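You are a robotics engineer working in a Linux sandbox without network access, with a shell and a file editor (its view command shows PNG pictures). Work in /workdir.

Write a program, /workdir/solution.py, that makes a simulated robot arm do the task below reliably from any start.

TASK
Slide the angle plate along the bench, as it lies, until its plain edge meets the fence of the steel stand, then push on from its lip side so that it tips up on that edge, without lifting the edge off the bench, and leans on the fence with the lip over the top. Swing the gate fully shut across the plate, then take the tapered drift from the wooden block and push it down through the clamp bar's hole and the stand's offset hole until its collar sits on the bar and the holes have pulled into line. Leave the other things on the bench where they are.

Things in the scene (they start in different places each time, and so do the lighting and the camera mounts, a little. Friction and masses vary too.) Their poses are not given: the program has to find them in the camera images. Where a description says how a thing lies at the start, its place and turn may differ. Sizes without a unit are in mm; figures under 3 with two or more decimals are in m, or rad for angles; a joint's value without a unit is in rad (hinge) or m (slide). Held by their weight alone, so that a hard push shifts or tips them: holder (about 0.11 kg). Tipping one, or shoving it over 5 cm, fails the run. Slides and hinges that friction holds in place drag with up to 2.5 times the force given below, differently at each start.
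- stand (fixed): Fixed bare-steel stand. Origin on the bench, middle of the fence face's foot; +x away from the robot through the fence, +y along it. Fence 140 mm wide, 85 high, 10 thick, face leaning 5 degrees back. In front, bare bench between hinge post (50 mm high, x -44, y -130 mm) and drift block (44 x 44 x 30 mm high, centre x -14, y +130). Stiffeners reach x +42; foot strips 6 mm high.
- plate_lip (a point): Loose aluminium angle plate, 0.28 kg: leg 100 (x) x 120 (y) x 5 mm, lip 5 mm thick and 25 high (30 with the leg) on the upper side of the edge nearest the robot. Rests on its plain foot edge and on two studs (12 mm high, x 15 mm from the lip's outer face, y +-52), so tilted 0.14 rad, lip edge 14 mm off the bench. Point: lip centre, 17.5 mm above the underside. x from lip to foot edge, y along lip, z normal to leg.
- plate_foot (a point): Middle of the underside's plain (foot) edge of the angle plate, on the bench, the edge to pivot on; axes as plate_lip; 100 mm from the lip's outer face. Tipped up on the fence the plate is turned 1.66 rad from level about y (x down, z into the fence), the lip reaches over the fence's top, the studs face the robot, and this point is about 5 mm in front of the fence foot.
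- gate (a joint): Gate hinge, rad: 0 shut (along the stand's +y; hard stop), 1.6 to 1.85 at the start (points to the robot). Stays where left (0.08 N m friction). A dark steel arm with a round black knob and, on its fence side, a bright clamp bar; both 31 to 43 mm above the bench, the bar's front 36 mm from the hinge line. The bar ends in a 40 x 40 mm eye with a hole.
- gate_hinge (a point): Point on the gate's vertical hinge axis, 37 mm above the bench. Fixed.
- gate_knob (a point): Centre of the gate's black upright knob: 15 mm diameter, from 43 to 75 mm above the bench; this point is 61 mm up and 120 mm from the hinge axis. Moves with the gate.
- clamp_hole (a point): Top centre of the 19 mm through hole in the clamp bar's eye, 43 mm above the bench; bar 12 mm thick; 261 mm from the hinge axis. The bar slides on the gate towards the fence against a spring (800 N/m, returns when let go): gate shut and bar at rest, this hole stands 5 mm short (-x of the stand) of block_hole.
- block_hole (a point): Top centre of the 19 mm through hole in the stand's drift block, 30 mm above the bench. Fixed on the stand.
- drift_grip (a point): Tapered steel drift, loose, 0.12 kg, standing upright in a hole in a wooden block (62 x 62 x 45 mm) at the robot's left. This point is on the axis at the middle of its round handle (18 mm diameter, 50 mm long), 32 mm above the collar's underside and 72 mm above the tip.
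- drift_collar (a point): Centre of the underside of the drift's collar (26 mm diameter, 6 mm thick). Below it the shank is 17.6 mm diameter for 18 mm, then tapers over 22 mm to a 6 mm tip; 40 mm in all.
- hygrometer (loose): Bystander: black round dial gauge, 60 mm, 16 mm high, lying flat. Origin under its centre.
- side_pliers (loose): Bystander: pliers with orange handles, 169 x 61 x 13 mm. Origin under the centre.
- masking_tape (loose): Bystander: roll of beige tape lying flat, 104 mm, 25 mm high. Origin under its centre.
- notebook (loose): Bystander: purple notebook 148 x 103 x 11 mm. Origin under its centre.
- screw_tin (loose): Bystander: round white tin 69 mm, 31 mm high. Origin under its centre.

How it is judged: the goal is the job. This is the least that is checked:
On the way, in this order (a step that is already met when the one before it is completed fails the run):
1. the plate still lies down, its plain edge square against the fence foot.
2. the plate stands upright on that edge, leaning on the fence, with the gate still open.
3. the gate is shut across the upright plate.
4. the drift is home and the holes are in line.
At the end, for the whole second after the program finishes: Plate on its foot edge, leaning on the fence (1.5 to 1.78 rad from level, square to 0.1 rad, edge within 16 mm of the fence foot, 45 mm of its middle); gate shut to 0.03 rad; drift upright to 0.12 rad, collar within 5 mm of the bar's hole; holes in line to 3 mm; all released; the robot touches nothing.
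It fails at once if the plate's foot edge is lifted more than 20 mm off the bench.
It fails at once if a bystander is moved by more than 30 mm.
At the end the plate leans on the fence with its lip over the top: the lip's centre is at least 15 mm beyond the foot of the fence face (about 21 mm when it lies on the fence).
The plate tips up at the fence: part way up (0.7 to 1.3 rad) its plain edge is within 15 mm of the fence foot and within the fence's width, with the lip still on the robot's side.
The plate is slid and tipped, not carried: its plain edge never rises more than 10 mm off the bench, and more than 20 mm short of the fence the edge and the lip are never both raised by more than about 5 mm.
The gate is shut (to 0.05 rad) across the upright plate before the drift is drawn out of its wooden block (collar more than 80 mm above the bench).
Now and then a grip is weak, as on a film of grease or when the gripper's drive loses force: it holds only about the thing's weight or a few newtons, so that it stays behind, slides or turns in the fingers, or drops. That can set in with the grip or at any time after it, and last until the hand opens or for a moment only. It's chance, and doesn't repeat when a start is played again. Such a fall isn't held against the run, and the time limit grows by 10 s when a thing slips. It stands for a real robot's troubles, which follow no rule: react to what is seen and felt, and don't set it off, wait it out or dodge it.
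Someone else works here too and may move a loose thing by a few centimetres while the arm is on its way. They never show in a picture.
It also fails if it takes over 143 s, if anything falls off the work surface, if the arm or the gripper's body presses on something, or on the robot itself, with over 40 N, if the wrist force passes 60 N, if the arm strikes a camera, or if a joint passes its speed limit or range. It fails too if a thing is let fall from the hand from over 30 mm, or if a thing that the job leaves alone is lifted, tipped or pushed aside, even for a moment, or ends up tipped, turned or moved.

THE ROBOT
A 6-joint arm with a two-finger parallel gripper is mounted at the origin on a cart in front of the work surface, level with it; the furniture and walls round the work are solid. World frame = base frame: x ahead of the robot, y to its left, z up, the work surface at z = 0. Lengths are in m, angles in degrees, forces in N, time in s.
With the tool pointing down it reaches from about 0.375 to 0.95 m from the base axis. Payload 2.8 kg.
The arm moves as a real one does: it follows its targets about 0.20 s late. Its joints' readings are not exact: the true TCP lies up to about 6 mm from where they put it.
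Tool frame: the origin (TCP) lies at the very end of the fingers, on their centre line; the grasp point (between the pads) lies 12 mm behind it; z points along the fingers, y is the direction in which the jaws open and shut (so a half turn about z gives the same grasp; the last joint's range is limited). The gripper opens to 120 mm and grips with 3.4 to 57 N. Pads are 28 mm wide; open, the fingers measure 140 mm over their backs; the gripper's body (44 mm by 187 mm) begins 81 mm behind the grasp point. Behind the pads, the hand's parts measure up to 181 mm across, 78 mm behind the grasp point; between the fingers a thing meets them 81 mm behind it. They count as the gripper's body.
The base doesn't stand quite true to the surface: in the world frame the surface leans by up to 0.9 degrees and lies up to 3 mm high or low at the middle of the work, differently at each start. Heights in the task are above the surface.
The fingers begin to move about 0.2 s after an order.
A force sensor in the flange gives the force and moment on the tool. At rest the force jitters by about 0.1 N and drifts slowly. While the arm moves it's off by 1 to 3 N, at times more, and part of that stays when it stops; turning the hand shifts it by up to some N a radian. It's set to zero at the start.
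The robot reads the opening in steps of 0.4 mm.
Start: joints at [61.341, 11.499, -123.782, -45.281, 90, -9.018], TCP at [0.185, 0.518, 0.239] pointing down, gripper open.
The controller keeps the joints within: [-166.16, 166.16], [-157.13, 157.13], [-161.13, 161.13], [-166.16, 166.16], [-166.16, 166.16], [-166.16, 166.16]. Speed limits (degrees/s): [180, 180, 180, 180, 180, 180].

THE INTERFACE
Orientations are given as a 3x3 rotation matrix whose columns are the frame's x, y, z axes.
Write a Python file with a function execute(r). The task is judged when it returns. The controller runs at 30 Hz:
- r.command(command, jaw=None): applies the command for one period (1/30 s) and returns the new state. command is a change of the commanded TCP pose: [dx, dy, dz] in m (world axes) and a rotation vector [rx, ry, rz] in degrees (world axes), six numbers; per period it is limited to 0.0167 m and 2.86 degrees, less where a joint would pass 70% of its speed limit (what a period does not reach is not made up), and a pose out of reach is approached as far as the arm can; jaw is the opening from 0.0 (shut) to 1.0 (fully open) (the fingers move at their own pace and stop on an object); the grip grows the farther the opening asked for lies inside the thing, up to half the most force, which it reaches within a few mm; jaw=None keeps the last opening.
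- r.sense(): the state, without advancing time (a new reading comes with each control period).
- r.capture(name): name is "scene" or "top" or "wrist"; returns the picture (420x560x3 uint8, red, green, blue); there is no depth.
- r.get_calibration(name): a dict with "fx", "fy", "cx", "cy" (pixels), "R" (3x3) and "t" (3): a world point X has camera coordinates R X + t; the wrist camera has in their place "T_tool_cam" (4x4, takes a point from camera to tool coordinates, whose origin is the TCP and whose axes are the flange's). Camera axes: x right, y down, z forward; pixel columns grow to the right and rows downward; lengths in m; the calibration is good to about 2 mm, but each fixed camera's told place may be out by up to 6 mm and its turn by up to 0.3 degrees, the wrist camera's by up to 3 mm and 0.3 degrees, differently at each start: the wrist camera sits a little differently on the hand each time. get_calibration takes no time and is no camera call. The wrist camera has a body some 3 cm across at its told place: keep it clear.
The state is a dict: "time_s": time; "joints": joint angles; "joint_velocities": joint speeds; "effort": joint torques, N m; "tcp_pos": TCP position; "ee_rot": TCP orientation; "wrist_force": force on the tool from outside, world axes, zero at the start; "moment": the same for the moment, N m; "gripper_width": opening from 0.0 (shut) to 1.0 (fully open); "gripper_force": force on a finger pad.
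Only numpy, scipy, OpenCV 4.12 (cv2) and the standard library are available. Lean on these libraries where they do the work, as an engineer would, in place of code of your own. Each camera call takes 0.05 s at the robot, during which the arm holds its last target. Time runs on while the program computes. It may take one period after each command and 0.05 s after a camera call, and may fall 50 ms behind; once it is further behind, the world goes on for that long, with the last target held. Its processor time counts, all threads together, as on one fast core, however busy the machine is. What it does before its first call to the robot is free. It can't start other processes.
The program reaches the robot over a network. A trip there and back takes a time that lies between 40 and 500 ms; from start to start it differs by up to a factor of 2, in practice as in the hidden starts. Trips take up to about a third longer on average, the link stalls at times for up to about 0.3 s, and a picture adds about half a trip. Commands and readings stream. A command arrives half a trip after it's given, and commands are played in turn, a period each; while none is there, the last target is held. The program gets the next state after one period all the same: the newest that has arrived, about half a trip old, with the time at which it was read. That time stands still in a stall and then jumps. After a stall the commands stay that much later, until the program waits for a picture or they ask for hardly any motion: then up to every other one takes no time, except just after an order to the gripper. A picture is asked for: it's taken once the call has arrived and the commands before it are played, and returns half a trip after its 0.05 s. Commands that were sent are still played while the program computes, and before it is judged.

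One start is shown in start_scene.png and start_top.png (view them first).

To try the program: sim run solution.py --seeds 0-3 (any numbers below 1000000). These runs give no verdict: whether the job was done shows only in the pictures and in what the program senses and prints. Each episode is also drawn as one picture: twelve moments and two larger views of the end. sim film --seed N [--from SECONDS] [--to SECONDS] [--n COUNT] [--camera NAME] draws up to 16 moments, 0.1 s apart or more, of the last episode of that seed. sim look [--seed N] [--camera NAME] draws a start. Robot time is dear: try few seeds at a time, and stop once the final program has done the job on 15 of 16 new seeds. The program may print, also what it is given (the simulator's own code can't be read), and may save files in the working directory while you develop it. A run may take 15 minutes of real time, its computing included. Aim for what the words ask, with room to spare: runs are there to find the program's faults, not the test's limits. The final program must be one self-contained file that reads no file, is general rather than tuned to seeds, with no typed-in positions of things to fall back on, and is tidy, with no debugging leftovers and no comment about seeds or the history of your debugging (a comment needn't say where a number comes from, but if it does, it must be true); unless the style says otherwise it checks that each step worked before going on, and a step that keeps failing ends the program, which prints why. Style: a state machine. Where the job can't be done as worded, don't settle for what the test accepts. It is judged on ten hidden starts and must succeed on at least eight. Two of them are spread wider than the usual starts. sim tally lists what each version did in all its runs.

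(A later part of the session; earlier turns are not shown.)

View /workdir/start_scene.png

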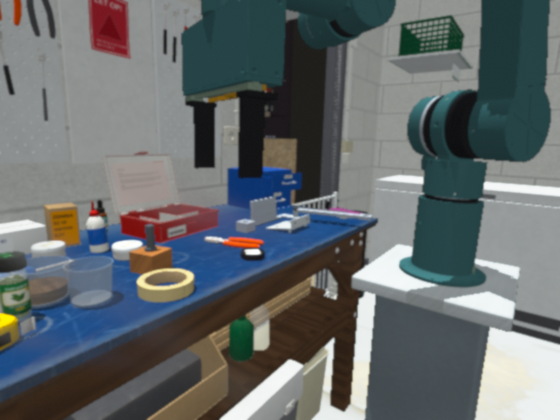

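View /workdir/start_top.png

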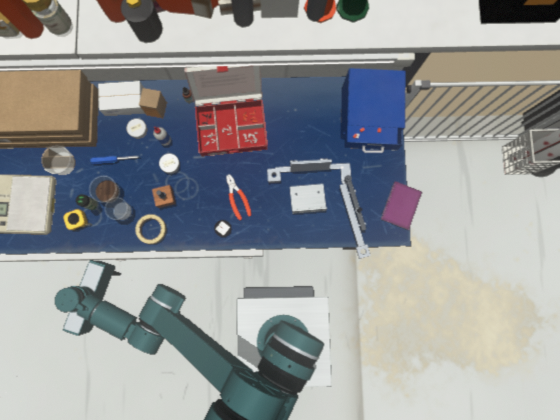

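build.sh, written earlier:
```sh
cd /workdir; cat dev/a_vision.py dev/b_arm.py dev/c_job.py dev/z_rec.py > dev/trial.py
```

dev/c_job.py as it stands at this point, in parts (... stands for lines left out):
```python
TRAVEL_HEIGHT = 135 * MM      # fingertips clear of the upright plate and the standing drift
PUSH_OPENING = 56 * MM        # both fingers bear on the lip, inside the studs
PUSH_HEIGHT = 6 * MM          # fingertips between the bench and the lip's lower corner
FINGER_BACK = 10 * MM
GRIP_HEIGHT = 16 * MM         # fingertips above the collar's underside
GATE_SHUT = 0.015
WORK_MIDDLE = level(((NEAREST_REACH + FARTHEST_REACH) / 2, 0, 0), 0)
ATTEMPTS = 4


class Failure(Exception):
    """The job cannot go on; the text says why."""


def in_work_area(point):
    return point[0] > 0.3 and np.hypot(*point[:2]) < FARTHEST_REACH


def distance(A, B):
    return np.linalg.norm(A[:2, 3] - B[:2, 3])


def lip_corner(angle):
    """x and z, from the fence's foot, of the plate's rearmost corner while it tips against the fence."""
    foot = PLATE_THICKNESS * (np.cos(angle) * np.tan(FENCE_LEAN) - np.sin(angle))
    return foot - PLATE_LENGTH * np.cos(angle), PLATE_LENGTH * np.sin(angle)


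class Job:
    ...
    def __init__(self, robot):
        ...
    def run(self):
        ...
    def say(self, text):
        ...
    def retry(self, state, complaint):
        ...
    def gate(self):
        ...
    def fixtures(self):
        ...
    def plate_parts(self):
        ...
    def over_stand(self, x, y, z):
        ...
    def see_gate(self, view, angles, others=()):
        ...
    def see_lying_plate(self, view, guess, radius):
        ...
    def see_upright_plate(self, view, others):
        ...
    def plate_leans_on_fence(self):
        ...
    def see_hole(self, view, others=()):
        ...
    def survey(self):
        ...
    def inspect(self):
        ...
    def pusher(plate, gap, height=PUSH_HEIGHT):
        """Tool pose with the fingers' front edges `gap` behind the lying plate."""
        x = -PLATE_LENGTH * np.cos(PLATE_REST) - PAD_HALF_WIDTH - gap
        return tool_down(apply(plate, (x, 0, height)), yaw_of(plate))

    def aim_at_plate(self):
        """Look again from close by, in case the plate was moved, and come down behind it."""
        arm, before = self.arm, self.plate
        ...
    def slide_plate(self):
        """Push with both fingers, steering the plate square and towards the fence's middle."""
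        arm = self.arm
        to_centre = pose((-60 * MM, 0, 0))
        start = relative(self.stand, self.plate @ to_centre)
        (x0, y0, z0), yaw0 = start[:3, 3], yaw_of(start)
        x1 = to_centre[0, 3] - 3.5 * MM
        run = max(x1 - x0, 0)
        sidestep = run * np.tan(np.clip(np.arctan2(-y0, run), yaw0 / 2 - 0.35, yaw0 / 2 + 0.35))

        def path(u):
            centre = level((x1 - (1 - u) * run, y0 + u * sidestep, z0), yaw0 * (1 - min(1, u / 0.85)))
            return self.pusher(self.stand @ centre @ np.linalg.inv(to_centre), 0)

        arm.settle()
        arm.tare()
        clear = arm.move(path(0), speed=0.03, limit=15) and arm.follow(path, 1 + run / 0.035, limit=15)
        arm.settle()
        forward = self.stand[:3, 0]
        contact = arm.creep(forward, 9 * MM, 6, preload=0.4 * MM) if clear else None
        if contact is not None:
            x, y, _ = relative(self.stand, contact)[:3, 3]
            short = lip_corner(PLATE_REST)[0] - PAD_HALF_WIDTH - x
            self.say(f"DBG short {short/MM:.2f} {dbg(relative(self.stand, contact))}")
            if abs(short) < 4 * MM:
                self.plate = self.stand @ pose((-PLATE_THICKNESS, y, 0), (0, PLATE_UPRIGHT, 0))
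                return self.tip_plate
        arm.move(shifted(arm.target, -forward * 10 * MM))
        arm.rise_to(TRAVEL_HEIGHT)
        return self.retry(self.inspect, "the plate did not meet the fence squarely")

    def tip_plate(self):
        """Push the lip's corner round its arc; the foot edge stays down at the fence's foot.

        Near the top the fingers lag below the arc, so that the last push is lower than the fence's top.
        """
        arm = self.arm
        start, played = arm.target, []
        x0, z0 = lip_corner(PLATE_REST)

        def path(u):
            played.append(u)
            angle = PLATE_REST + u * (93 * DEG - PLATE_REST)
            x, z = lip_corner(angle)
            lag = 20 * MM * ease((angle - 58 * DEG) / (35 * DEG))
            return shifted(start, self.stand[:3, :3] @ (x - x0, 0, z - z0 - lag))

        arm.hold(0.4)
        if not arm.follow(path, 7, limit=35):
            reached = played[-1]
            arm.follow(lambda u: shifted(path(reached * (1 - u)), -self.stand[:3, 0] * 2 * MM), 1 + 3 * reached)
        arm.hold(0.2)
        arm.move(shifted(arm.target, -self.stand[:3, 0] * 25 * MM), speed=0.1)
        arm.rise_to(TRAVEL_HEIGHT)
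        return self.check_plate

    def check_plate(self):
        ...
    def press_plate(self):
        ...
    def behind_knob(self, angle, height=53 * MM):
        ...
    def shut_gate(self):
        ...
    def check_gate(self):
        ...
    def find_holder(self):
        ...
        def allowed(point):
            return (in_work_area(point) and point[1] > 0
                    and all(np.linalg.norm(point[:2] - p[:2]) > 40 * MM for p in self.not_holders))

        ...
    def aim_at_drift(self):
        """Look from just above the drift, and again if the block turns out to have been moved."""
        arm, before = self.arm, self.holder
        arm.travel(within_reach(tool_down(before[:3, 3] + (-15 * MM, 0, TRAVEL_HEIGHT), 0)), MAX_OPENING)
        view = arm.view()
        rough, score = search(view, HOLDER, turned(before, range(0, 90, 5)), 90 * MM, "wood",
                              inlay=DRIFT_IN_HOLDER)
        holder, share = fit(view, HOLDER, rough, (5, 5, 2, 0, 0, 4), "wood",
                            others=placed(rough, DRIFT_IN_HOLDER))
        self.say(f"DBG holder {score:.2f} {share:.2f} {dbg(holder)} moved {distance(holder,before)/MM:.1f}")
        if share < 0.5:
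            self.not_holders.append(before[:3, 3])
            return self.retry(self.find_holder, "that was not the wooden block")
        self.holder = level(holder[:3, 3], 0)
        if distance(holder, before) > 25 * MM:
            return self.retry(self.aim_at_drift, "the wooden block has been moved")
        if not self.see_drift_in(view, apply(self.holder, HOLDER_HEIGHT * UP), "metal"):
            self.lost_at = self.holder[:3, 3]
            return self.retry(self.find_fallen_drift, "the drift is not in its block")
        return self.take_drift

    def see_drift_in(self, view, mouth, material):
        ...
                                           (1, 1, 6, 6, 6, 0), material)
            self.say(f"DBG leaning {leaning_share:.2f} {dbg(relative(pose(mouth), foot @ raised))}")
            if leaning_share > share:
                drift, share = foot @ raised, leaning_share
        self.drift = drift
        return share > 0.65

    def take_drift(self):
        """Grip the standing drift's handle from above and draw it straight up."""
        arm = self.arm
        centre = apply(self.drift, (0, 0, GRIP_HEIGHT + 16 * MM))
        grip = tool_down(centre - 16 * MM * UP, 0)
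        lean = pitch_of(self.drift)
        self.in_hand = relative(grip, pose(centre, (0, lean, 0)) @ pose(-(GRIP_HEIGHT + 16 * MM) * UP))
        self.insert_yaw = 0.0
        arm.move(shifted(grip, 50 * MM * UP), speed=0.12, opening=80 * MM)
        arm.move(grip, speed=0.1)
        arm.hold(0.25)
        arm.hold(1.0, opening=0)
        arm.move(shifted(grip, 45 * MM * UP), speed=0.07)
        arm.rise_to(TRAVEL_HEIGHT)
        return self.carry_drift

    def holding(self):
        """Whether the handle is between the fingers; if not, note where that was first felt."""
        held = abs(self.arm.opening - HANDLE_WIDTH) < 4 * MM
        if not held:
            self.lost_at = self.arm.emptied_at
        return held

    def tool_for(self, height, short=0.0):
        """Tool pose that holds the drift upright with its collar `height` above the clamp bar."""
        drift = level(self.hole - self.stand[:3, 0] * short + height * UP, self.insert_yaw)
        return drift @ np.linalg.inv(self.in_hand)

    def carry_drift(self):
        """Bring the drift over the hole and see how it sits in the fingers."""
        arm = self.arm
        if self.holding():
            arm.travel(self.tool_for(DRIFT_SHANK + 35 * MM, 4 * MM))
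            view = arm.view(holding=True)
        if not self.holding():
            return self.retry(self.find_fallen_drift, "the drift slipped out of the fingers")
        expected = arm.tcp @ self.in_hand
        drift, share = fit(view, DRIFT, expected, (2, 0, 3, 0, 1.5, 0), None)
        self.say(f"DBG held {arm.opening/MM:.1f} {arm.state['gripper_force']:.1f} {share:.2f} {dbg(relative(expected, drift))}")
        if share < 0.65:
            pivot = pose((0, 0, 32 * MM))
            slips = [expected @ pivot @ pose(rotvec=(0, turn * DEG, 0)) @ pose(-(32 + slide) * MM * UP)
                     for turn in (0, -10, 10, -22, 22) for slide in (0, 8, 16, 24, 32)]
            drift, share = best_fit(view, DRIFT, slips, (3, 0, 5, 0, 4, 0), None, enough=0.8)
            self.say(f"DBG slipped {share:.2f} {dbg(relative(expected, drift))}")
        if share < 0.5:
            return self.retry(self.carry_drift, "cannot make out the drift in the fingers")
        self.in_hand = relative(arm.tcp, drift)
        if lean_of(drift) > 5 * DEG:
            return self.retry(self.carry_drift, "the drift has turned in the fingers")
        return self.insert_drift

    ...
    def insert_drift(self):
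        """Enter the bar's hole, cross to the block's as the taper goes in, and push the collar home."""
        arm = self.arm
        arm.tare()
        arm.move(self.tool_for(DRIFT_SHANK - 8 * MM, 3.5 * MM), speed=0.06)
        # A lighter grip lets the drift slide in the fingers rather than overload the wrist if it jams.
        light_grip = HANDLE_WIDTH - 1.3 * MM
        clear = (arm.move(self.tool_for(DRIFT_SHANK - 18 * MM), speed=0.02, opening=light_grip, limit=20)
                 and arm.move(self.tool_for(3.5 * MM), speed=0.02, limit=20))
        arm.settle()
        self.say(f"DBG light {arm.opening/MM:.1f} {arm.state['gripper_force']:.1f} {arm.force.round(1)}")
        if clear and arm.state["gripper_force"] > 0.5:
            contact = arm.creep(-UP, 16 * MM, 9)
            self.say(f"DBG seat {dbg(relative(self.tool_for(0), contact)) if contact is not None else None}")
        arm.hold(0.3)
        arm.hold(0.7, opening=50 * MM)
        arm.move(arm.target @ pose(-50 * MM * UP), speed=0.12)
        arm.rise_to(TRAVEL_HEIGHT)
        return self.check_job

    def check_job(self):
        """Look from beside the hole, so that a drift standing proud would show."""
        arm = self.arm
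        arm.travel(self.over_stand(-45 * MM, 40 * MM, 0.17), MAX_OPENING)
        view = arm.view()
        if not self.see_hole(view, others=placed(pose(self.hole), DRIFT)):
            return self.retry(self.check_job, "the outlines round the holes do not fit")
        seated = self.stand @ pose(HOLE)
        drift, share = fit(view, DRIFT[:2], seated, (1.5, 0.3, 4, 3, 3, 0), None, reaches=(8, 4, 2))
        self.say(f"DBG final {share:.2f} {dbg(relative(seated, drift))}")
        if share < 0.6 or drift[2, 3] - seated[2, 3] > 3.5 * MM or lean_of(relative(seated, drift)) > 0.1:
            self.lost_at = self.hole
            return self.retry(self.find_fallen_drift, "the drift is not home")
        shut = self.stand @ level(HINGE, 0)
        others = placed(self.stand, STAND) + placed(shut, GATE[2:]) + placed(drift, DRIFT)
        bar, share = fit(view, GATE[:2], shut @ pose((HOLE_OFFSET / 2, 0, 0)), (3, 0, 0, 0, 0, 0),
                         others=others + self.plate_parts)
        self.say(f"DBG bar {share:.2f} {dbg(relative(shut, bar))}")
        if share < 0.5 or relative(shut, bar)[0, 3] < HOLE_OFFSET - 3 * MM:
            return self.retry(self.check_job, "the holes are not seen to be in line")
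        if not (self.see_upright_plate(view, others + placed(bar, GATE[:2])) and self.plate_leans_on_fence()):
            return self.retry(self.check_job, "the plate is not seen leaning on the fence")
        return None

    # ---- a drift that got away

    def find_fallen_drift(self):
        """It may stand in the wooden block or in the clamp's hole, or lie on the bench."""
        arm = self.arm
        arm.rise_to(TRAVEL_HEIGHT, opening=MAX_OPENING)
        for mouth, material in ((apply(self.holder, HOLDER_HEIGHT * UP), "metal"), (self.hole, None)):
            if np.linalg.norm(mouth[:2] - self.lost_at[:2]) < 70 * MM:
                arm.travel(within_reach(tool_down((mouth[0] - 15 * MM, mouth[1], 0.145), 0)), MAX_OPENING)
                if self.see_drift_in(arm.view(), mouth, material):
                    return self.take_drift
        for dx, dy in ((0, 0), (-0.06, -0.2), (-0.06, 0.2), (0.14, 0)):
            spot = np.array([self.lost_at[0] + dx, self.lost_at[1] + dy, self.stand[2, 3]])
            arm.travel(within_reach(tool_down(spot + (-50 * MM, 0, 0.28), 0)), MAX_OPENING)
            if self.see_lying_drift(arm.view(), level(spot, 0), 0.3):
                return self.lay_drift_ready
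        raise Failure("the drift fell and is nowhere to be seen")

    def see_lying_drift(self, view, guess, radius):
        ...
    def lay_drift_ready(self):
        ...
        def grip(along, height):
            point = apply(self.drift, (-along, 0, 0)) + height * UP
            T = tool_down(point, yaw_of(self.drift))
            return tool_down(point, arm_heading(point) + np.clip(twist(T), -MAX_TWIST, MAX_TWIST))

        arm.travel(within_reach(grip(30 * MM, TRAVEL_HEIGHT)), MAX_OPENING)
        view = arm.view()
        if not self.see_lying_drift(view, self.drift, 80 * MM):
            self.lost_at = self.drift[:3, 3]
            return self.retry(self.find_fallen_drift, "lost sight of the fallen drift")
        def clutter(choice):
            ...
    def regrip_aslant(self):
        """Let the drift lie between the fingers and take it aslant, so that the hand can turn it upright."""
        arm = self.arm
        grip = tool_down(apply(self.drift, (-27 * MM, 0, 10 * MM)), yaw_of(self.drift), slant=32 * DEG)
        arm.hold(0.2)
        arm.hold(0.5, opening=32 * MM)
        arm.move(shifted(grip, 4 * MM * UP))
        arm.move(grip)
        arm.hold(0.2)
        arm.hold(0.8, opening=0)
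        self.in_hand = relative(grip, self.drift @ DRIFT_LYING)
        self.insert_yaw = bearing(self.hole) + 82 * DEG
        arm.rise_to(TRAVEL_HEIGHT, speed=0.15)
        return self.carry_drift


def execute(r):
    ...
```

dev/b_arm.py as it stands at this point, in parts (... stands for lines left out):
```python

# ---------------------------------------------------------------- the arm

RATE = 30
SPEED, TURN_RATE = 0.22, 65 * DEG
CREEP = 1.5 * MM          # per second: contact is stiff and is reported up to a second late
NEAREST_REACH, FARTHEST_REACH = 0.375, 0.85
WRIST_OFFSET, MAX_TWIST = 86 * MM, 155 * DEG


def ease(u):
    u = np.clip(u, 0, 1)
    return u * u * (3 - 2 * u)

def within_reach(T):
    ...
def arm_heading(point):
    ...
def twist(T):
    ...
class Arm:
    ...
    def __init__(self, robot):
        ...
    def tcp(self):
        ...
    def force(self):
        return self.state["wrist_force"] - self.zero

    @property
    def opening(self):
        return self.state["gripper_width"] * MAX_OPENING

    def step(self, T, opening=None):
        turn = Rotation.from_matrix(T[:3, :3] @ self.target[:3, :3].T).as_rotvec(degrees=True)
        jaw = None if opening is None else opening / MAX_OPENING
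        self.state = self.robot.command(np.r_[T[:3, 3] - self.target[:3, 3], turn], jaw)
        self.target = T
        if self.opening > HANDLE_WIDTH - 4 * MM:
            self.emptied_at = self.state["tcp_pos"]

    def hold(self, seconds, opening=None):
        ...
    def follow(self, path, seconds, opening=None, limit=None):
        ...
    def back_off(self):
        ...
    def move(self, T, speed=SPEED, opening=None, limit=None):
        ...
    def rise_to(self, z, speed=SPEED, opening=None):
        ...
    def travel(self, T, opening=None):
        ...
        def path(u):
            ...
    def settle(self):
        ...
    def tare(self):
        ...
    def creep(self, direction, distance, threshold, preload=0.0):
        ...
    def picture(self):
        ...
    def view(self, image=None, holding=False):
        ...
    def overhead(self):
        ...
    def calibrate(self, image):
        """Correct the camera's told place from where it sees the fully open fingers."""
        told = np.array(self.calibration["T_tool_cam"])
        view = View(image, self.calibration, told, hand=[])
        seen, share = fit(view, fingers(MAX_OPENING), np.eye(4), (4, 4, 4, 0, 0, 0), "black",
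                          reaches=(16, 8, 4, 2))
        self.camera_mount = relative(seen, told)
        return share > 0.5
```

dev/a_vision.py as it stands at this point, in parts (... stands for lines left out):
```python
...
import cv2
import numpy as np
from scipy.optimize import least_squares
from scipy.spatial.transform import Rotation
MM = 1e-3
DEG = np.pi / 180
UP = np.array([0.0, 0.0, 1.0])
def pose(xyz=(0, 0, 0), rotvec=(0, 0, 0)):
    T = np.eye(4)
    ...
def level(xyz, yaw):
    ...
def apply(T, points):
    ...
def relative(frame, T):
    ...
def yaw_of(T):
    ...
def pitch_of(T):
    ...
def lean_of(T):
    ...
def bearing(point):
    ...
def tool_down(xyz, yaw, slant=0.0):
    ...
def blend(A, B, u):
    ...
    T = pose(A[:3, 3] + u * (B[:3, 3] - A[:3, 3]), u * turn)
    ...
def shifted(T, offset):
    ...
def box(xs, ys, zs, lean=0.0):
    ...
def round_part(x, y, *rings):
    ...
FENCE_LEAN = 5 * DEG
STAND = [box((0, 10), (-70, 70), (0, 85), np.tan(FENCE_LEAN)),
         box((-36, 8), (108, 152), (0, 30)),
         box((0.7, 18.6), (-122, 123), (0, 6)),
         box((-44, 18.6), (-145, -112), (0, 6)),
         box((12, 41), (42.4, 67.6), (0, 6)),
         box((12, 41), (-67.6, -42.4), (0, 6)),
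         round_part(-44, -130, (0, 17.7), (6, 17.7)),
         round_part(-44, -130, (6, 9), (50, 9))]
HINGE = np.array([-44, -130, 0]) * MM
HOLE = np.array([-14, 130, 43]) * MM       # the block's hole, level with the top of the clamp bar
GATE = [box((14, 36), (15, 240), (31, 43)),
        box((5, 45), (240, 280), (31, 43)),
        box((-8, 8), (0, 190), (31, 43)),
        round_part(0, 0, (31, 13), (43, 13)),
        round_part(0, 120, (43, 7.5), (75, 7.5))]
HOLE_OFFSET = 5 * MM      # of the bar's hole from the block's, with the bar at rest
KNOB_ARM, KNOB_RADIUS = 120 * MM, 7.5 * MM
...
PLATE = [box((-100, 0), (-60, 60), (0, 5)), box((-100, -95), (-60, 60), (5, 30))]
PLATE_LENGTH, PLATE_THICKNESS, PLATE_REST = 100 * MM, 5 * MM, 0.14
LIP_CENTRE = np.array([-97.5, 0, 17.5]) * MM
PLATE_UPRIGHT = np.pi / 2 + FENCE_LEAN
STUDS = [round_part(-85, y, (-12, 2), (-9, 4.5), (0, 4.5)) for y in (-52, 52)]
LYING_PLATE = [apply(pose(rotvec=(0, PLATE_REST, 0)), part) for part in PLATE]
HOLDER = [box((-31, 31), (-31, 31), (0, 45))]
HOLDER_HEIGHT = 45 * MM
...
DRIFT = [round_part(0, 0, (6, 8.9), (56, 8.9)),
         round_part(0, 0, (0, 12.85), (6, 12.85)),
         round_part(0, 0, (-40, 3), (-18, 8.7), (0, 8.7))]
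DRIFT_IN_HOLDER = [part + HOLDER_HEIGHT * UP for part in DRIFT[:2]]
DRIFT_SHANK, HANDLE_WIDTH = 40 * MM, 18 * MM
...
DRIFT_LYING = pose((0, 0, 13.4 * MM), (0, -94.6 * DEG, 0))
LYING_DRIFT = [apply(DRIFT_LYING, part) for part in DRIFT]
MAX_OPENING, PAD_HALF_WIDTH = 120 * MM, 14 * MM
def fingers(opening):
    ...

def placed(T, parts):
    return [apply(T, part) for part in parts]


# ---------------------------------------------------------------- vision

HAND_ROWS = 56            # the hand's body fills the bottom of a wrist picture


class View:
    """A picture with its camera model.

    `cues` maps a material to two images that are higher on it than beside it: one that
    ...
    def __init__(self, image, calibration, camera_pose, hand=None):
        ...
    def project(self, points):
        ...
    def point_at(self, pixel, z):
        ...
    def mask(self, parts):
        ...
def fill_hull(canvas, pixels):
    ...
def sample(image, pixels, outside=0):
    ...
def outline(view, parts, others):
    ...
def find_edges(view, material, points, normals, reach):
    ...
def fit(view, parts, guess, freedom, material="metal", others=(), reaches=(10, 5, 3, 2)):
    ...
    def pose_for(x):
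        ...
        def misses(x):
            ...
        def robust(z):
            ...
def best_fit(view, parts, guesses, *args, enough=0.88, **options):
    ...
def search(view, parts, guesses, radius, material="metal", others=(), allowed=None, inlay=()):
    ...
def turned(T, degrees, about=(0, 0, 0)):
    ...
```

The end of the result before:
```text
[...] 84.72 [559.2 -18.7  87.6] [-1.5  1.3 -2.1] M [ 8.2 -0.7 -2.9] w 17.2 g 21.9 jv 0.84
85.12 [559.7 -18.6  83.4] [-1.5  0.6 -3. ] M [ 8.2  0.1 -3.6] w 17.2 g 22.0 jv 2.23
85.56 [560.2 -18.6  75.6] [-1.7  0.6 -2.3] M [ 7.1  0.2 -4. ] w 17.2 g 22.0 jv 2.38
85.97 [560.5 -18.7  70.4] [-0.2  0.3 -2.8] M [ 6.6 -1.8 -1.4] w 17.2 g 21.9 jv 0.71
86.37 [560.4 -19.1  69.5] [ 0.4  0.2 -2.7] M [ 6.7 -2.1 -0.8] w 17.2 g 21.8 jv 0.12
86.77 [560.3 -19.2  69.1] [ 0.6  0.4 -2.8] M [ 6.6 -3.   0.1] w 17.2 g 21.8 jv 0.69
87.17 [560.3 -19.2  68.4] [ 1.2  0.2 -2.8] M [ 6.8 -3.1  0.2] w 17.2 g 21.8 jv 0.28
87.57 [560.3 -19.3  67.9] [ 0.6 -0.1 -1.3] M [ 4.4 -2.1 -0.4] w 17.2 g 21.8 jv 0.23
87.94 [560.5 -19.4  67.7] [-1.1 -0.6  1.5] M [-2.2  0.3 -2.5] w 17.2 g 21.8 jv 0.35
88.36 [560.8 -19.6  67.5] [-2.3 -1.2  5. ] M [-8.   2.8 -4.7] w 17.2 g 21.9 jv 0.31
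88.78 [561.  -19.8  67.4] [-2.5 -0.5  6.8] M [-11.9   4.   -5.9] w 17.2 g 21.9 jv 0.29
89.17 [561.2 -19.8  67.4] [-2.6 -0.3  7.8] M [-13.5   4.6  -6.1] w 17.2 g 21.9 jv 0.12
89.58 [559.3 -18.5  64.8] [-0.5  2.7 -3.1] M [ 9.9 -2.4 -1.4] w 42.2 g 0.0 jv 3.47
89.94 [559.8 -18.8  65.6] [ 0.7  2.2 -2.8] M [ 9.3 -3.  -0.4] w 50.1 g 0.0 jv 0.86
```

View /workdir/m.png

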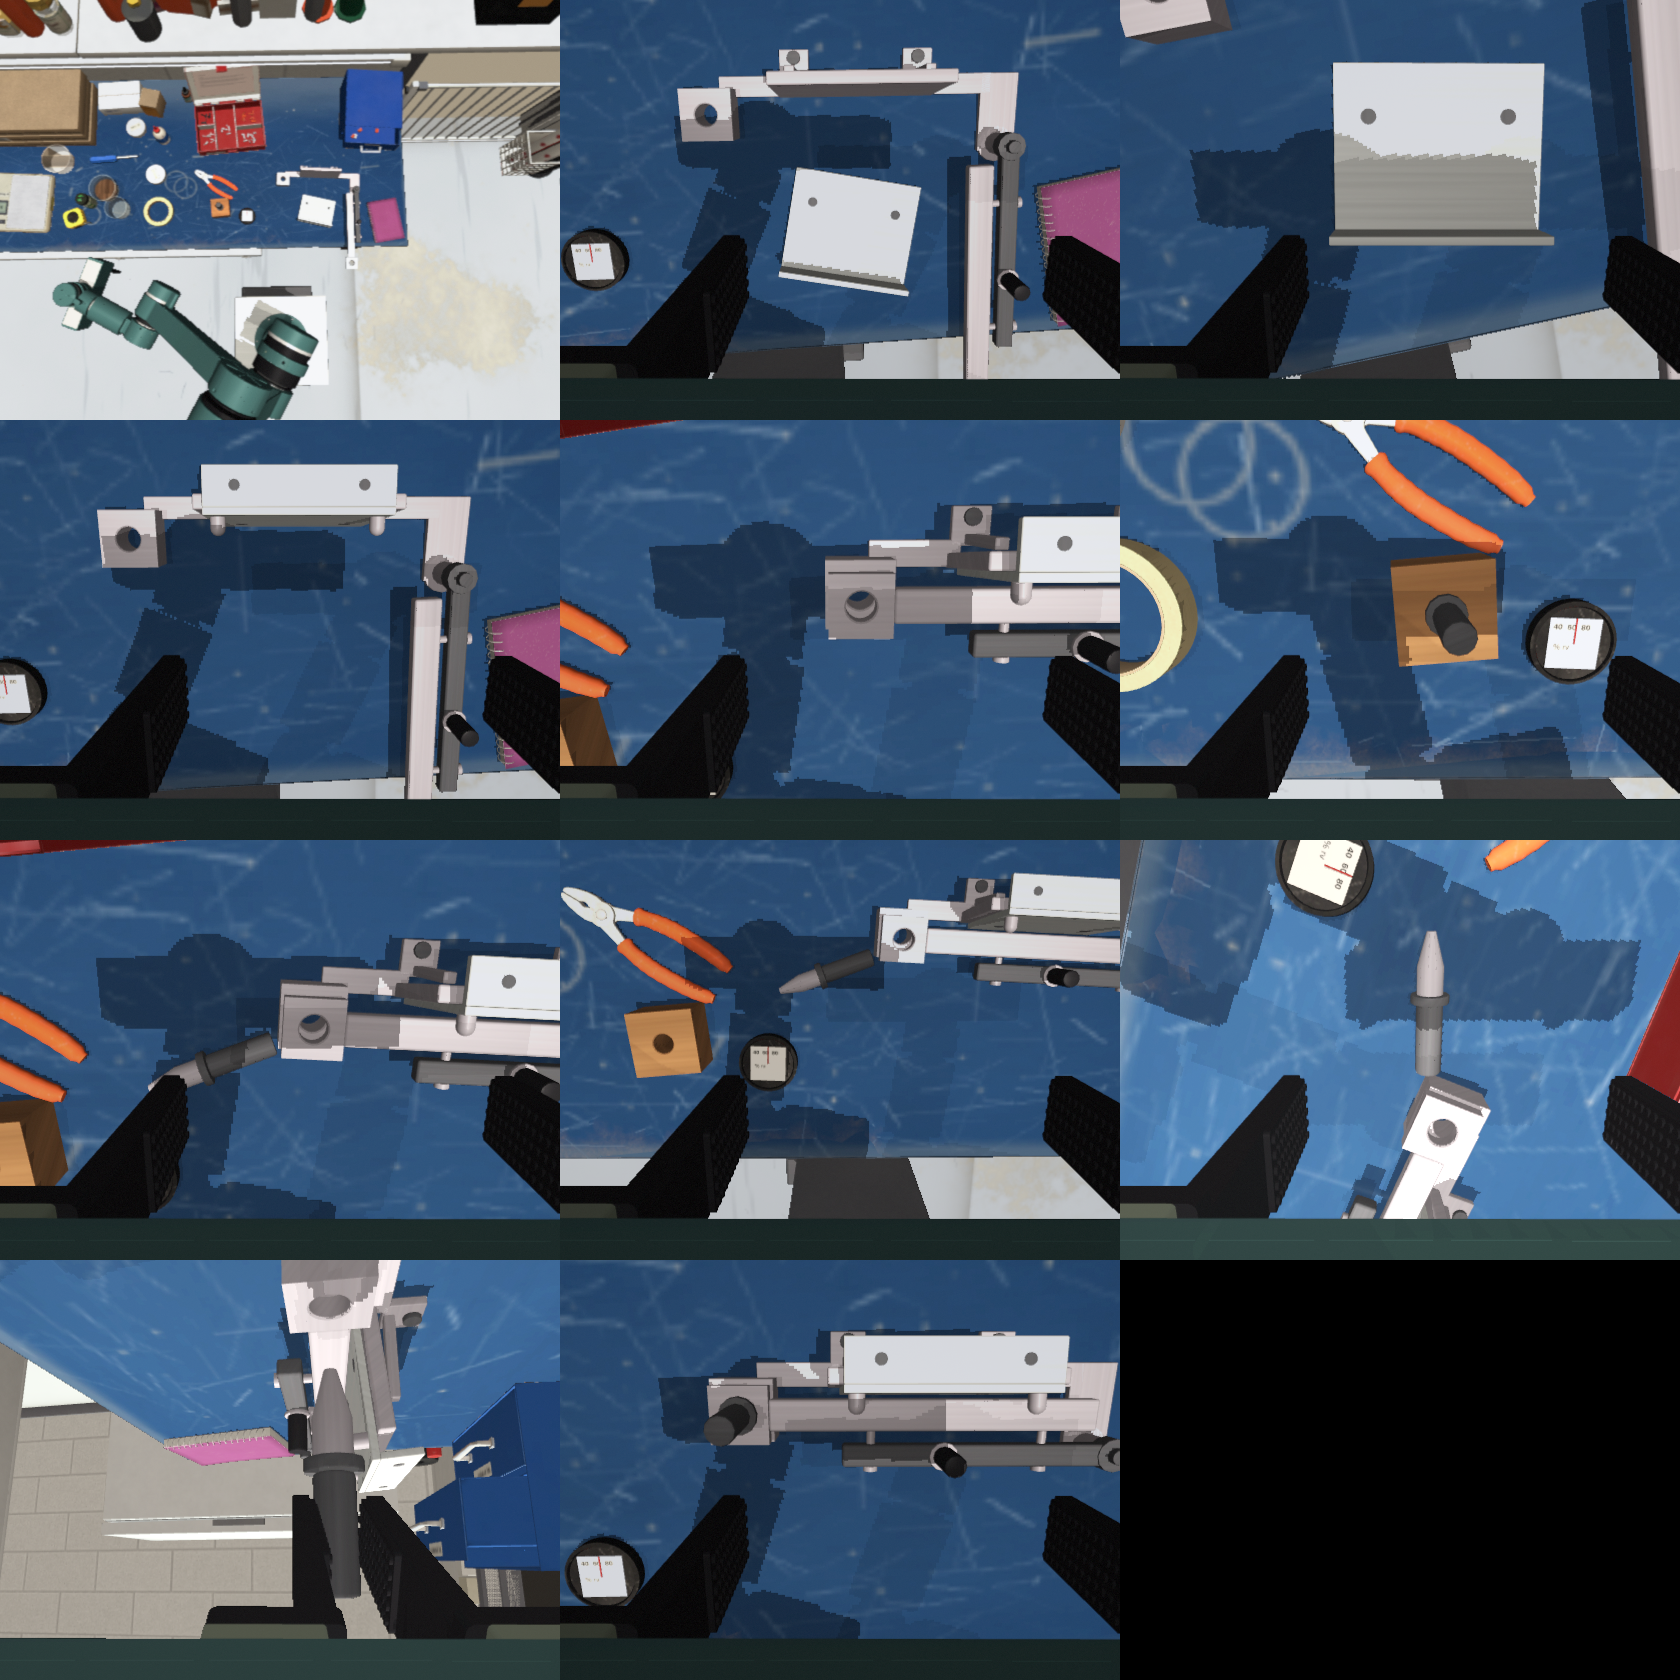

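```bash
cd /workdir; python3 - <<'E'
s=open('dev/c_job.py').read()
def rep(a,b):
    global s
    assert a in s,a
    s=s.replace(a,b)
rep("ATTEMPTS = 4","ATTEMPTS = 5")
rep('''        """Tool pose with the fingers' front edges `gap` behind the lying plate."""
        x = -PLATE_LENGTH * np.cos(PLATE_REST) - PAD_HALF_WIDTH - gap
        return tool_down(apply(plate, (x, 0, height)), yaw_of(plate))''','''        """Tool pose with the fingers' front edges `gap` behind the lying plate.

        Close to the base the hand leans away from it, which keeps the wrist within reach.
        """
        point = apply(plate, (-PLATE_LENGTH * np.cos(PLATE_REST) - PAD_HALF_WIDTH - gap, 0, height))
        lean = np.clip((NEAREST_REACH + 10 * MM - np.hypot(*point[:2])) / HAND_LENGTH, 0, 12 * DEG)
        return tool_down(point + PAD_HALF_WIDTH * np.sin(lean) * UP, yaw_of(plate), slant=-lean)''')
a=s.index("        if contact is not None:\n            x, y, _ = relative"); b=s.index("    def tip_plate")
s=s[:a]+'''        if contact is not None and self.plate_meets_fence(contact):
            return self.tip_plate
        arm.move(shifted(arm.target, -forward * 10 * MM))
        arm.rise_to(TRAVEL_HEIGHT)
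        return self.retry(self.inspect, "the plate did not meet the fence squarely")

    def plate_meets_fence(self, contact):
        """The push stopped where the fence should stop it, and the plate lies square before the fingers."""
        x, y, _ = relative(self.stand, contact)[:3, 3]
        self.say(f"DBG short {(lip_corner(PLATE_REST)[0] - PAD_HALF_WIDTH - x)/MM:.2f} {dbg(relative(self.stand, contact))}")
        if abs(x + PAD_HALF_WIDTH - lip_corner(PLATE_REST)[0]) > 4 * MM:
            return False
        plate, share = fit(self.arm.view(), LYING_PLATE, self.stand @ pose((0, y, 0)), (2, 8, 1, 0, 0, 2),
                           others=self.fixtures, reaches=(28, 12, 5, 2))
        plate = relative(self.stand, plate)
        self.say(f"DBG at fence {share:.2f} {dbg(plate)}")
        self.plate = self.stand @ pose((-PLATE_THICKNESS, plate[1, 3], 0), (0, PLATE_UPRIGHT, 0))
        return share > 0.5 and abs(plate[1, 3] - y) < 12 * MM and abs(yaw_of(plate)) < 2.5 * DEG

'''+s[b:]
rep("        arm.hold(0.4)\n        if not arm.follow(path, 7","        if not arm.follow(path, 7")
rep('''            return (in_work_area(point) and point[1] > 0
                    and all(np.linalg.norm(point[:2] - p[:2]) > 40 * MM for p in self.not_holders))''','''            misses = sum(np.linalg.norm(point[:2] - p[:2]) < 50 * MM for p in self.not_holders)
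            return in_work_area(point) and point[1] > 0 and misses < 2''')
rep('''        arm, before = self.arm, self.holder
''','''        arm, before = self.arm, self.holder
        arm.rise_to(TRAVEL_HEIGHT)
''')
rep('''            self.lost_at = self.holder[:3, 3]
            return self.retry(self.find_fallen_drift, "the drift is not in its block")''','''            self.lost_at = self.holder[:3, 3]
            return self.retry(self.search_bench, "the drift is not in its block")''')
a=s.index("    def take_drift"); b=s.index("    def tool_for")
s=s[:a]+'''    def take_drift(self):
        """Grip the standing drift's handle from above and draw it straight up."""
        arm = self.arm
        pads = pose((GRIP_HEIGHT + 16 * MM) * UP)

        def grip():
            return tool_down((self.drift @ pads)[:3, 3] - 16 * MM * UP, 0)

        arm.move(shifted(grip(), 50 * MM * UP), speed=0.12, opening=100 * MM)
        arm.move(grip(), speed=0.1)
        drift, share = fit(arm.view(), DRIFT[:2], self.drift, (2, 2, 0, 1, 1, 0), None, reaches=(8, 4, 2))
        self.say(f"DBG between {share:.2f} {dbg(relative(self.drift, drift))}")
        if share < 0.55:
            return self.lose_drift(self.drift[:3, 3], "the drift is not between the fingers")
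        self.drift = drift
        held = pose((drift @ pads)[:3, 3], (0, pitch_of(drift), 0)) @ np.linalg.inv(pads)
        self.in_hand, self.insert_yaw = relative(grip(), held), 0.0
        arm.move(grip(), opening=30 * MM)
        arm.hold(0.3)
        arm.hold(0.7, opening=0)
        start = arm.target
        arm.follow(lambda u: shifted(start, (TRAVEL_HEIGHT + 10 * MM - start[2, 3]) * u * UP), 1.6)
        arm.settle()
        if not arm.holds(HANDLE_WIDTH):
            return self.lose_drift(self.drift[:3, 3], "the drift stayed behind")
        return self.carry_drift

'''+s[b:]
a=s.index('        """Bring the drift over the hole'); b=s.index("        expected = arm.tcp @ self.in_hand")
s=s[:a]+'''        """Bring the drift's tip to the mouth of the bar's hole and see how it sits in the fingers."""
        arm = self.arm
        arm.travel(self.tool_for(DRIFT_SHANK + 35 * MM, 4 * MM))
        arm.move(self.tool_for(DRIFT_SHANK + 5 * MM, 4 * MM), speed=0.06)
        view = arm.view(holding=True)
        if not arm.holds(HANDLE_WIDTH):
            return self.lose_drift(arm.emptied_at, "the drift slipped out of the fingers")
'''+s[b:]
rep("HANDLE_WIDTH - 1.3 * MM","HANDLE_WIDTH - 0.7 * MM")
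rep("arm.move(self.tool_for(DRIFT_SHANK - 8 * MM, 3.5 * MM), speed=0.06)","arm.move(self.tool_for(DRIFT_SHANK - 8 * MM, 3.5 * MM), speed=0.03)")
rep('''            self.lost_at = self.hole
            return self.retry(self.find_fallen_drift, "the drift is not home")''','''            return self.lose_drift(self.hole, "the drift is not home")''')
a=s.index("    def find_fallen_drift"); b=s.index("        for dx, dy in (")
s=s[:a]+'''    def lose_drift(self, point, complaint):
        """Clear the hand away and choose where to look first for a drift last known at `point`."""
        self.arm.hold(0.4, opening=100 * MM)
        self.arm.rise_to(TRAVEL_HEIGHT, speed=0.15)
        self.lost_at = point
        for place, state in ((self.holder[:3, 3], self.aim_at_drift), (self.hole, self.look_in_clamp)):
            if np.linalg.norm(place[:2] - point[:2]) < 35 * MM:
                return self.retry(state, complaint)
        return self.retry(self.search_bench, complaint)

    def look_in_clamp(self):
        self.arm.travel(tool_down(self.hole + (-15 * MM, 0, 0.1), 0), MAX_OPENING)
        if self.see_drift_in(self.arm.view(), self.hole, None):
            return self.take_drift
        return self.retry(self.search_bench, "the drift is not in the clamp's hole")

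    def search_bench(self):
        """Look for the drift lying round the place where it was lost."""
        arm = self.arm
'''+s[b:]
rep('self.retry(self.find_fallen_drift, "lost sight','self.retry(self.search_bench, "lost sight')
rep('''        arm.settle()
        if not self.holding():
            return self.retry(self.find_fallen_drift, "the lying drift slipped out of the fingers")
        arm.move(grip(along, 7 * MM), speed=0.08)''','''        arm.move(grip(along, 30 * MM), speed=0.1)
        arm.settle()
        if not arm.holds(HANDLE_WIDTH):
            return self.lose_drift(arm.emptied_at, "the lying drift slipped out of the fingers")
        arm.move(grip(along, 7 * MM), speed=0.04)''')
rep('''        arm.move(shifted(grip, 4 * MM * UP))
        arm.move(grip)
''','''        arm.move(shifted(arm.target, 7 * MM * UP))
        arm.move(shifted(grip, 6 * MM * UP))
        arm.move(grip, speed=0.015)
''')
rep('''        arm.rise_to(TRAVEL_HEIGHT, speed=0.15)
        return self.carry_drift''','''        arm.rise_to(TRAVEL_HEIGHT, speed=0.15)
        if not arm.holds(HANDLE_WIDTH):
            return self.lose_drift(self.drift[:3, 3], "the slanted grip did not take the drift")
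        return self.carry_drift''')
rep('''def lip_corner''','''def lip_corner''')
open('dev/c_job.py','w').write(s)
s=open('dev/b_arm.py').read()
rep("WRIST_OFFSET, MAX_TWIST = 86 * MM, 155 * DEG","WRIST_OFFSET, HAND_LENGTH, MAX_TWIST = 86 * MM, 240 * MM, 155 * DEG")
rep("    def step(self",'''    def holds(self, width):
        return abs(self.opening - width) < 4 * MM

    def step(self''')
rep("        self.camera_mount = relative(seen, told)\n","        self.camera_mount = relative(seen, told)\n        print('DBG fingers',share)\n")
open('dev/b_arm.py','w').write(s)
s=open('dev/a_vision.py').read()
rep("HAND_ROWS = 56 ","HAND_ROWS = 70 ")
open('dev/a_vision.py','w').write(s)
E
sh dev/build.sh; sim run dev/trial.py --seeds 6-11 > out.txt; grep -v "  [a-z_]*$" out.txt
```

```text
seed 6: ran (73.61 s, 1.51 s of it while the program computed)
  peaks (forces smoothed over 0.04 s; joint_speed as a share of its limit): {'wrist_N': 13.34, 'joint_speed': 0.26}
  printed:
    /workdir/data/run_15735.pkl
    DBG fingers 0.8947368421052632
       5.6 s  DBG stand 0.94 [564.0, -175.7, -1.0, -0.5, 0.9, -1.7] cam [-0.6, -1.5, 1.9, -0.0, -0.0, -0.0]
       5.6 s  DBG gate 0.51 1.768
       5.6 s  DBG plate 1.00 [-50.4, 11.6, -0.5, 0.0, 0.0, -3.8]
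       8.2 s  DBG plate 1.00 [-51.7, 12.8, -1.5, 0.0, 0.0, -3.8]
      18.7 s  DBG short -0.96 [-112.3, 0.0, 4.5, -179.5, -0.0, -1.4]
      19.8 s  DBG at fence 0.99 [0.0, 1.0, -1.3, 0.0, 0.0, 0.2]
      29.6 s  DBG upright 0.99 [-5.6, 0.9, -0.5, 0.0, 95.3, -0.0]
      29.6 s  DBG gate 0.56 1.765
      41.5 s  DBG gate stop [0.5, -0.8, 0.0, -0.0, 0.0, -1.4]
      45.9 s  DBG near 0.92 [0.3, -0.2, -0.8, 0.0, 0.0, -0.0]
      45.9 s  DBG gate 0.70 0.001
      49.6 s  DBG holder 0.26 1.00 [377.4, 288.0, 0.1, 0.0, 0.0, 68.0] moved 7.2
      49.6 s  DBG standing 1.00 [0.3, -0.1, 0.0, -0.6, 1.8, 0.0]
      52.1 s  DBG between 0.88 [-0.4, -0.6, 0.0, 0.2, 0.2, -0.0]
      59.8 s  DBG held 17.2 28.5 0.78 [-0.8, 0.0, -0.3, -0.0, -0.6, -0.0]
      63.3 s  DBG light 17.6 13.3 [-3.8 -2.1  0.6]
      67.9 s  DBG seat [-0.0, -0.0, 0.8, 0.0, -0.0, -0.0]
      71.8 s  DBG near 0.97 [-0.2, 0.2, 0.4, 0.0, 0.0, -0.0]
      71.8 s  DBG final 1.00 [-2.3, -0.0, -1.3, 1.8, -2.2, -0.0]
      71.8 s  DBG bar 0.95 [3.0, 0.0, -0.0, 0.0, 0.0, -0.0]
      71.8 s  DBG upright 0.99 [-5.3, 0.8, 0.1, 0.1, 95.2, -0.1]
    Done: the plate leans on the fence, the gate is shut and the drift is home.
seed 7: ran (73.03 s, 1.79 s of it while the program computed)
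  peaks (forces smoothed over 0.04 s; joint_speed as a share of its limit): {'wrist_N': 15.64, 'joint_speed': 0.26}
  printed:
    /workdir/data/run_19133.pkl
    DBG fingers 0.8987341772151899
       5.5 s  DBG stand 0.92 [612.0, -115.3, -1.3, -0.3, 0.0, -3.6] cam [-0.8, 0.2, 0.7, 0.0, -0.0, -0.0]
       5.5 s  DBG gate 0.53 1.798
       5.5 s  DBG plate 1.00 [-67.8, 29.9, 0.1, -0.0, -0.0, 7.6]
       8.0 s  DBG plate 1.00 [-69.1, 31.5, -1.2, 0.0, -0.0, 7.5]
      19.1 s  DBG short -1.13 [-112.2, 4.6, 4.8, -179.7, -0.0, -0.0]
      20.2 s  DBG at fence 1.00 [0.3, 5.9, -1.1, -0.0, -0.0, 0.3]
      29.9 s  DBG upright 0.99 [-5.4, 5.1, -0.5, 0.1, 95.3, -0.1]
      29.9 s  DBG gate 0.60 1.797
      42.0 s  DBG gate stop [0.5, -0.9, -0.0, -0.0, 0.0, -1.4]
      46.4 s  DBG near 0.91 [0.9, -0.3, -1.1, 0.0, -0.0, 0.0]
      46.4 s  DBG gate 0.75 0.002
      50.1 s  DBG holder 0.25 1.00 [406.9, 270.1, 2.0, 0.0, 0.0, 70.2] moved 10.4
      50.1 s  DBG standing 1.00 [-0.2, -0.3, 0.0, -0.2, 1.1, 0.0]
      52.5 s  DBG between 0.92 [0.2, 0.2, 0.0, 0.2, 0.3, 0.0]
      59.8 s  DBG held 17.2 28.5 0.69 [-1.1, -0.0, -1.5, -0.0, -0.3, -0.0]
      63.4 s  DBG light 17.6 13.1 [-3.6 -0.8  0.6]
      67.4 s  DBG seat [0.0, 0.0, -1.0, 0.0, 0.0, -0.0]
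      71.2 s  DBG near 0.96 [-0.3, 0.0, 0.8, 0.0, -0.0, 0.0]
      71.2 s  DBG final 0.99 [-2.6, -0.2, -1.4, 1.8, -3.9, 0.0]
      71.2 s  DBG bar 0.96 [3.0, 0.0, 0.0, 0.0, -0.0, 0.0]
      71.2 s  DBG upright 0.97 [-5.8, 5.1, 0.1, 0.2, 95.5, -0.2]
    Done: the plate leans on the fence, the gate is shut and the drift is home.
seed 8: ran (70.58 s, 1.1 s of it while the program computed)
  peaks (forces smoothed over 0.04 s; joint_speed as a share of its limit): {'wrist_N': 15.27, 'joint_speed': 0.25}
  printed:
    /workdir/data/run_37829.pkl
    DBG fingers 0.9545454545454546
       5.3 s  DBG stand 0.92 [589.7, -87.6, -2.7, -0.5, 0.5, 3.8] cam [0.0, 0.7, 1.1, 0.0, -0.0, 0.0]
       5.3 s  DBG gate 0.49 1.620
       5.3 s  DBG plate 1.00 [-53.0, 4.0, 0.1, 0.0, -0.0, -2.9]
       7.8 s  DBG plate 1.00 [-54.7, 5.4, -1.5, -0.0, -0.0, -2.9]
      18.0 s  DBG short -0.62 [-112.7, -0.0, 4.5, -179.5, -0.0, -0.8]
      19.1 s  DBG at fence 1.00 [-0.2, 0.4, -1.1, 0.0, -0.0, 0.0]
      28.9 s  DBG upright 0.99 [-5.9, 0.2, -0.5, 0.0, 95.4, -0.0]
      28.9 s  DBG gate 0.51 1.616
      40.2 s  DBG gate stop [0.5, -0.6, 0.0, 0.0, 0.0, -1.4]
      44.7 s  DBG near 0.93 [-0.1, 0.6, -1.0, 0.0, -0.0, -0.0]
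      44.7 s  DBG gate 0.82 0.001
      47.8 s  DBG holder 0.25 1.00 [466.9, 273.3, -4.6, 0.0, 0.0, 82.4] moved 6.0
      47.8 s  DBG standing 1.00 [0.2, 0.1, 0.0, -0.8, 1.4, 0.0]
      50.3 s  DBG between 0.96 [-0.5, 0.1, 0.0, 0.1, 0.4, -0.0]
      57.5 s  DBG held 17.2 28.5 0.69 [0.0, 0.0, 0.4, -0.0, -0.3, 0.0]
      61.2 s  DBG light 17.6 13.1 [-3.5  1.7  0.6]
      65.0 s  DBG seat [-0.0, -0.0, 0.2, 0.0, 0.0, -0.0]
      69.0 s  DBG near 0.95 [-0.1, -0.7, 1.0, 0.0, -0.0, -0.0]
      69.0 s  DBG final 0.99 [-1.7, 0.0, -1.7, 0.3, -1.8, -0.0]
      69.0 s  DBG bar 0.97 [3.2, 0.0, 0.0, 0.0, -0.0, -0.0]
      69.0 s  DBG upright 0.99 [-5.8, -0.1, -0.6, 0.2, 95.6, -0.2]
    Done: the plate leans on the fence, the gate is shut and the drift is home.
seed 9: ran (73.19 s, 1.68 s of it while the program computed)
  peaks (forces smoothed over 0.04 s; joint_speed as a share of its limit): {'wrist_N': 14.59, 'joint_speed': 0.25}
  printed:
    /workdir/data/run_47845.pkl
    DBG fingers 0.922077922077922
       5.7 s  DBG stand 0.93 [630.0, -93.0, -3.6, -0.8, 0.5, 3.8] cam [-0.8, -1.7, 0.6, 0.0, -0.0, 0.0]
       5.7 s  DBG gate 0.50 1.605
       5.7 s  DBG plate 1.00 [-57.7, 33.5, -0.1, -0.0, -0.0, 9.7]
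       8.4 s  DBG plate 1.00 [-59.7, 34.8, -0.8, 0.0, -0.0, 9.7]
      18.4 s  DBG short 0.27 [-113.6, 9.6, 5.2, -179.3, -0.0, -0.9]
      19.6 s  DBG at fence 1.00 [-1.0, 10.3, -0.8, -0.0, -0.0, 0.2]
      29.5 s  DBG upright 1.00 [-5.3, 9.8, -0.6, 0.1, 95.3, -0.1]
      29.5 s  DBG gate 0.49 1.603
      40.6 s  DBG gate stop [0.5, 0.0, -0.0, -0.0, 0.0, -1.4]
      45.2 s  DBG near 0.98 [-0.1, 0.3, -0.7, -0.0, -0.0, 0.0]
      45.2 s  DBG gate 0.77 0.001
      48.8 s  DBG holder 0.24 1.00 [487.8, 357.1, -6.6, 0.0, 0.0, 60.6] moved 14.5
      48.8 s  DBG standing 1.00 [0.1, 0.0, 0.0, -1.3, 1.7, 0.0]
      51.3 s  DBG between 0.95 [0.6, 0.6, 0.0, 0.5, -0.4, -0.0]
      58.9 s  DBG held 17.2 28.5 0.72 [-1.3, 0.0, -1.1, 0.0, -0.3, -0.0]
      62.5 s  DBG light 17.6 13.3 [-3.  -0.4  1.4]
      67.4 s  DBG seat [-0.0, 0.0, 1.5, 0.0, 0.0, -0.0]
      71.3 s  DBG near 0.93 [-0.1, -0.5, 0.3, -0.0, -0.0, 0.0]
      71.3 s  DBG final 0.99 [-2.2, 0.1, -0.0, 1.3, -2.4, 0.0]
      71.3 s  DBG bar 0.97 [3.3, 0.0, 0.0, -0.0, -0.0, 0.0]
      71.3 s  DBG upright 0.99 [-6.0, 9.4, -0.8, -0.1, 95.7, 0.1]
    Done: the plate leans on the fence, the gate is shut and the drift is home.
seed 10: ran (69.67 s, 0.57 s of it while the program computed)
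  peaks (forces smoothed over 0.04 s; joint_speed as a share of its limit): {'wrist_N': 13.01, 'joint_speed': 0.26}
  printed:
    /workdir/data/run_28898.pkl
    DBG fingers 0.8544303797468354
       4.8 s  DBG stand 0.93 [615.3, -78.9, -2.5, -0.3, 0.9, -2.2] cam [0.9, 1.4, -1.8, 0.0, -0.0, -0.0]
       4.8 s  DBG gate 0.53 1.691
       4.8 s  DBG plate 0.99 [-71.0, 10.3, 0.1, 0.0, -0.0, 1.9]
       7.2 s  DBG plate 1.00 [-73.0, 11.1, -1.5, 0.0, -0.0, 1.9]
      17.5 s  DBG short -0.41 [-112.9, 0.0, 4.5, -179.7, -0.0, -1.4]
      18.4 s  DBG at fence 1.00 [-0.5, 0.4, -1.2, 0.0, 0.0, 0.2]
      28.3 s  DBG upright 0.99 [-5.6, 0.3, -0.3, 0.0, 95.3, -0.0]
      28.3 s  DBG gate 0.50 1.690
      39.2 s  DBG gate stop [0.5, -0.4, 0.0, -0.0, 0.0, -1.4]
      43.5 s  DBG near 0.92 [0.6, -0.7, -1.1, 0.0, 0.0, -0.0]
      43.5 s  DBG gate 0.81 0.002
      46.6 s  DBG holder 0.23 1.00 [531.1, 317.0, -1.0, 0.0, 0.0, 88.1] moved 14.1
      46.6 s  DBG standing 1.00 [0.2, -0.2, 0.0, -0.4, 1.8, 0.0]
      48.8 s  DBG between 0.92 [-0.5, -0.2, -0.0, 0.0, 0.2, 0.0]
      55.9 s  DBG held 17.2 28.5 0.74 [-1.3, 0.0, -2.0, 0.0, -0.6, -0.0]
      59.3 s  DBG light 17.6 13.2 [-3.8 -0.8 -0.2]
      64.3 s  DBG seat [-0.0, 0.0, 1.0, 0.0, 0.0, -0.0]
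      68.1 s  DBG near 0.97 [-0.2, 0.4, 0.7, 0.0, 0.0, -0.0]
      68.1 s  DBG final 1.00 [-2.7, -0.1, -0.5, 1.7, -3.3, 0.0]
      68.1 s  DBG bar 0.96 [3.0, 0.0, 0.0, 0.0, 0.0, -0.0]
      68.1 s  DBG upright 0.99 [-5.5, 0.7, 0.3, 0.1, 95.2, -0.1]
    Done: the plate leans on the fence, the gate is shut and the drift is home.
seed 11: ran (77.94 s, 0.8 s of it while the program computed)
  peaks (forces smoothed over 0.04 s; joint_speed as a share of its limit): {'wrist_N': 13.49, 'joint_speed': 0.26}
  printed:
    /workdir/data/run_33748.pkl
    DBG fingers 0.9735099337748344
       5.0 s  DBG stand 0.92 [612.4, -118.8, -2.6, -0.7, -0.1, -6.6] cam [1.5, -1.3, -0.7, 0.0, -0.0, -0.0]
       5.0 s  DBG gate 0.57 1.832
       5.0 s  DBG plate 1.00 [-71.7, 18.4, -0.3, -0.0, 0.0, -8.5]
       7.4 s  DBG plate 1.00 [-73.2, 20.8, -1.4, -0.0, 0.0, -8.4]
      17.9 s  DBG short -0.56 [-112.7, 0.0, 4.6, -179.3, 0.0, 0.2]
      18.9 s  DBG at fence 1.00 [-0.2, 0.9, -1.3, -0.0, 0.0, 0.0]
      28.5 s  DBG upright 0.98 [-5.4, 0.5, -0.8, 0.0, 95.3, -0.1]
      28.5 s  DBG gate 0.58 1.829
      40.1 s  DBG gate stop [0.5, -0.5, -0.0, -0.0, 0.0, -1.4]
      44.4 s  DBG near 0.94 [0.4, 0.6, -0.5, -0.0, 0.0, -0.0]
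      44.4 s  DBG gate 0.83 0.001
      47.6 s  DBG holder 0.24 1.00 [379.1, 191.3, -5.7, 0.0, 0.0, 74.7] moved 7.1
      47.6 s  DBG standing 1.00 [-0.2, 0.2, 0.0, -1.3, 1.1, 0.0]
      49.7 s  DBG between 0.89 [0.3, 0.3, 0.0, 0.0, 0.2, -0.0]
      53.6 s    the drift stayed behind
      55.1 s  DBG holder 0.25 1.00 [379.1, 191.1, -6.3, 0.0, 0.0, 74.8] moved 0.2
      55.1 s  DBG standing 1.00 [0.0, 0.8, 0.0, -1.2, 0.9, 0.0]
      57.2 s  DBG between 0.91 [0.1, 0.3, 0.0, -0.1, 0.1, -0.0]
      64.2 s  DBG held 17.2 28.5 0.87 [-0.5, -0.0, -1.2, 0.0, -0.8, -0.0]
      67.6 s  DBG light 17.6 13.1 [-3.8  2.2  1.1]
      72.6 s  DBG seat [-0.0, 0.0, 2.1, -0.0, -0.0, -0.0]
      76.4 s  DBG near 0.95 [-0.2, -0.3, 0.6, -0.0, 0.0, -0.0]
      76.4 s  DBG final 1.00 [-2.1, 0.2, 0.0, 0.9, -2.4, -0.0]
      76.4 s  DBG bar 0.96 [3.3, -0.0, 0.0, -0.0, 0.0, -0.0]
      76.4 s  DBG upright 0.99 [-5.3, 0.2, -0.9, 0.1, 95.2, -0.1]
    Done: the plate leans on the fence, the gate is shut and the drift is home.
seed 6 drawn, picture: /workdir/pics/film_14_6.png
seed 7 drawn, picture: /workdir/pics/film_14_7.png
seed 8 drawn, picture: /workdir/pics/film_14_8.png
seed 9 drawn, picture: /workdir/pics/film_14_9.png
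seed 10 drawn, picture: /workdir/pics/film_14_10.png
seed 11 drawn, picture: /workdir/pics/film_14_11.png
6 run
```

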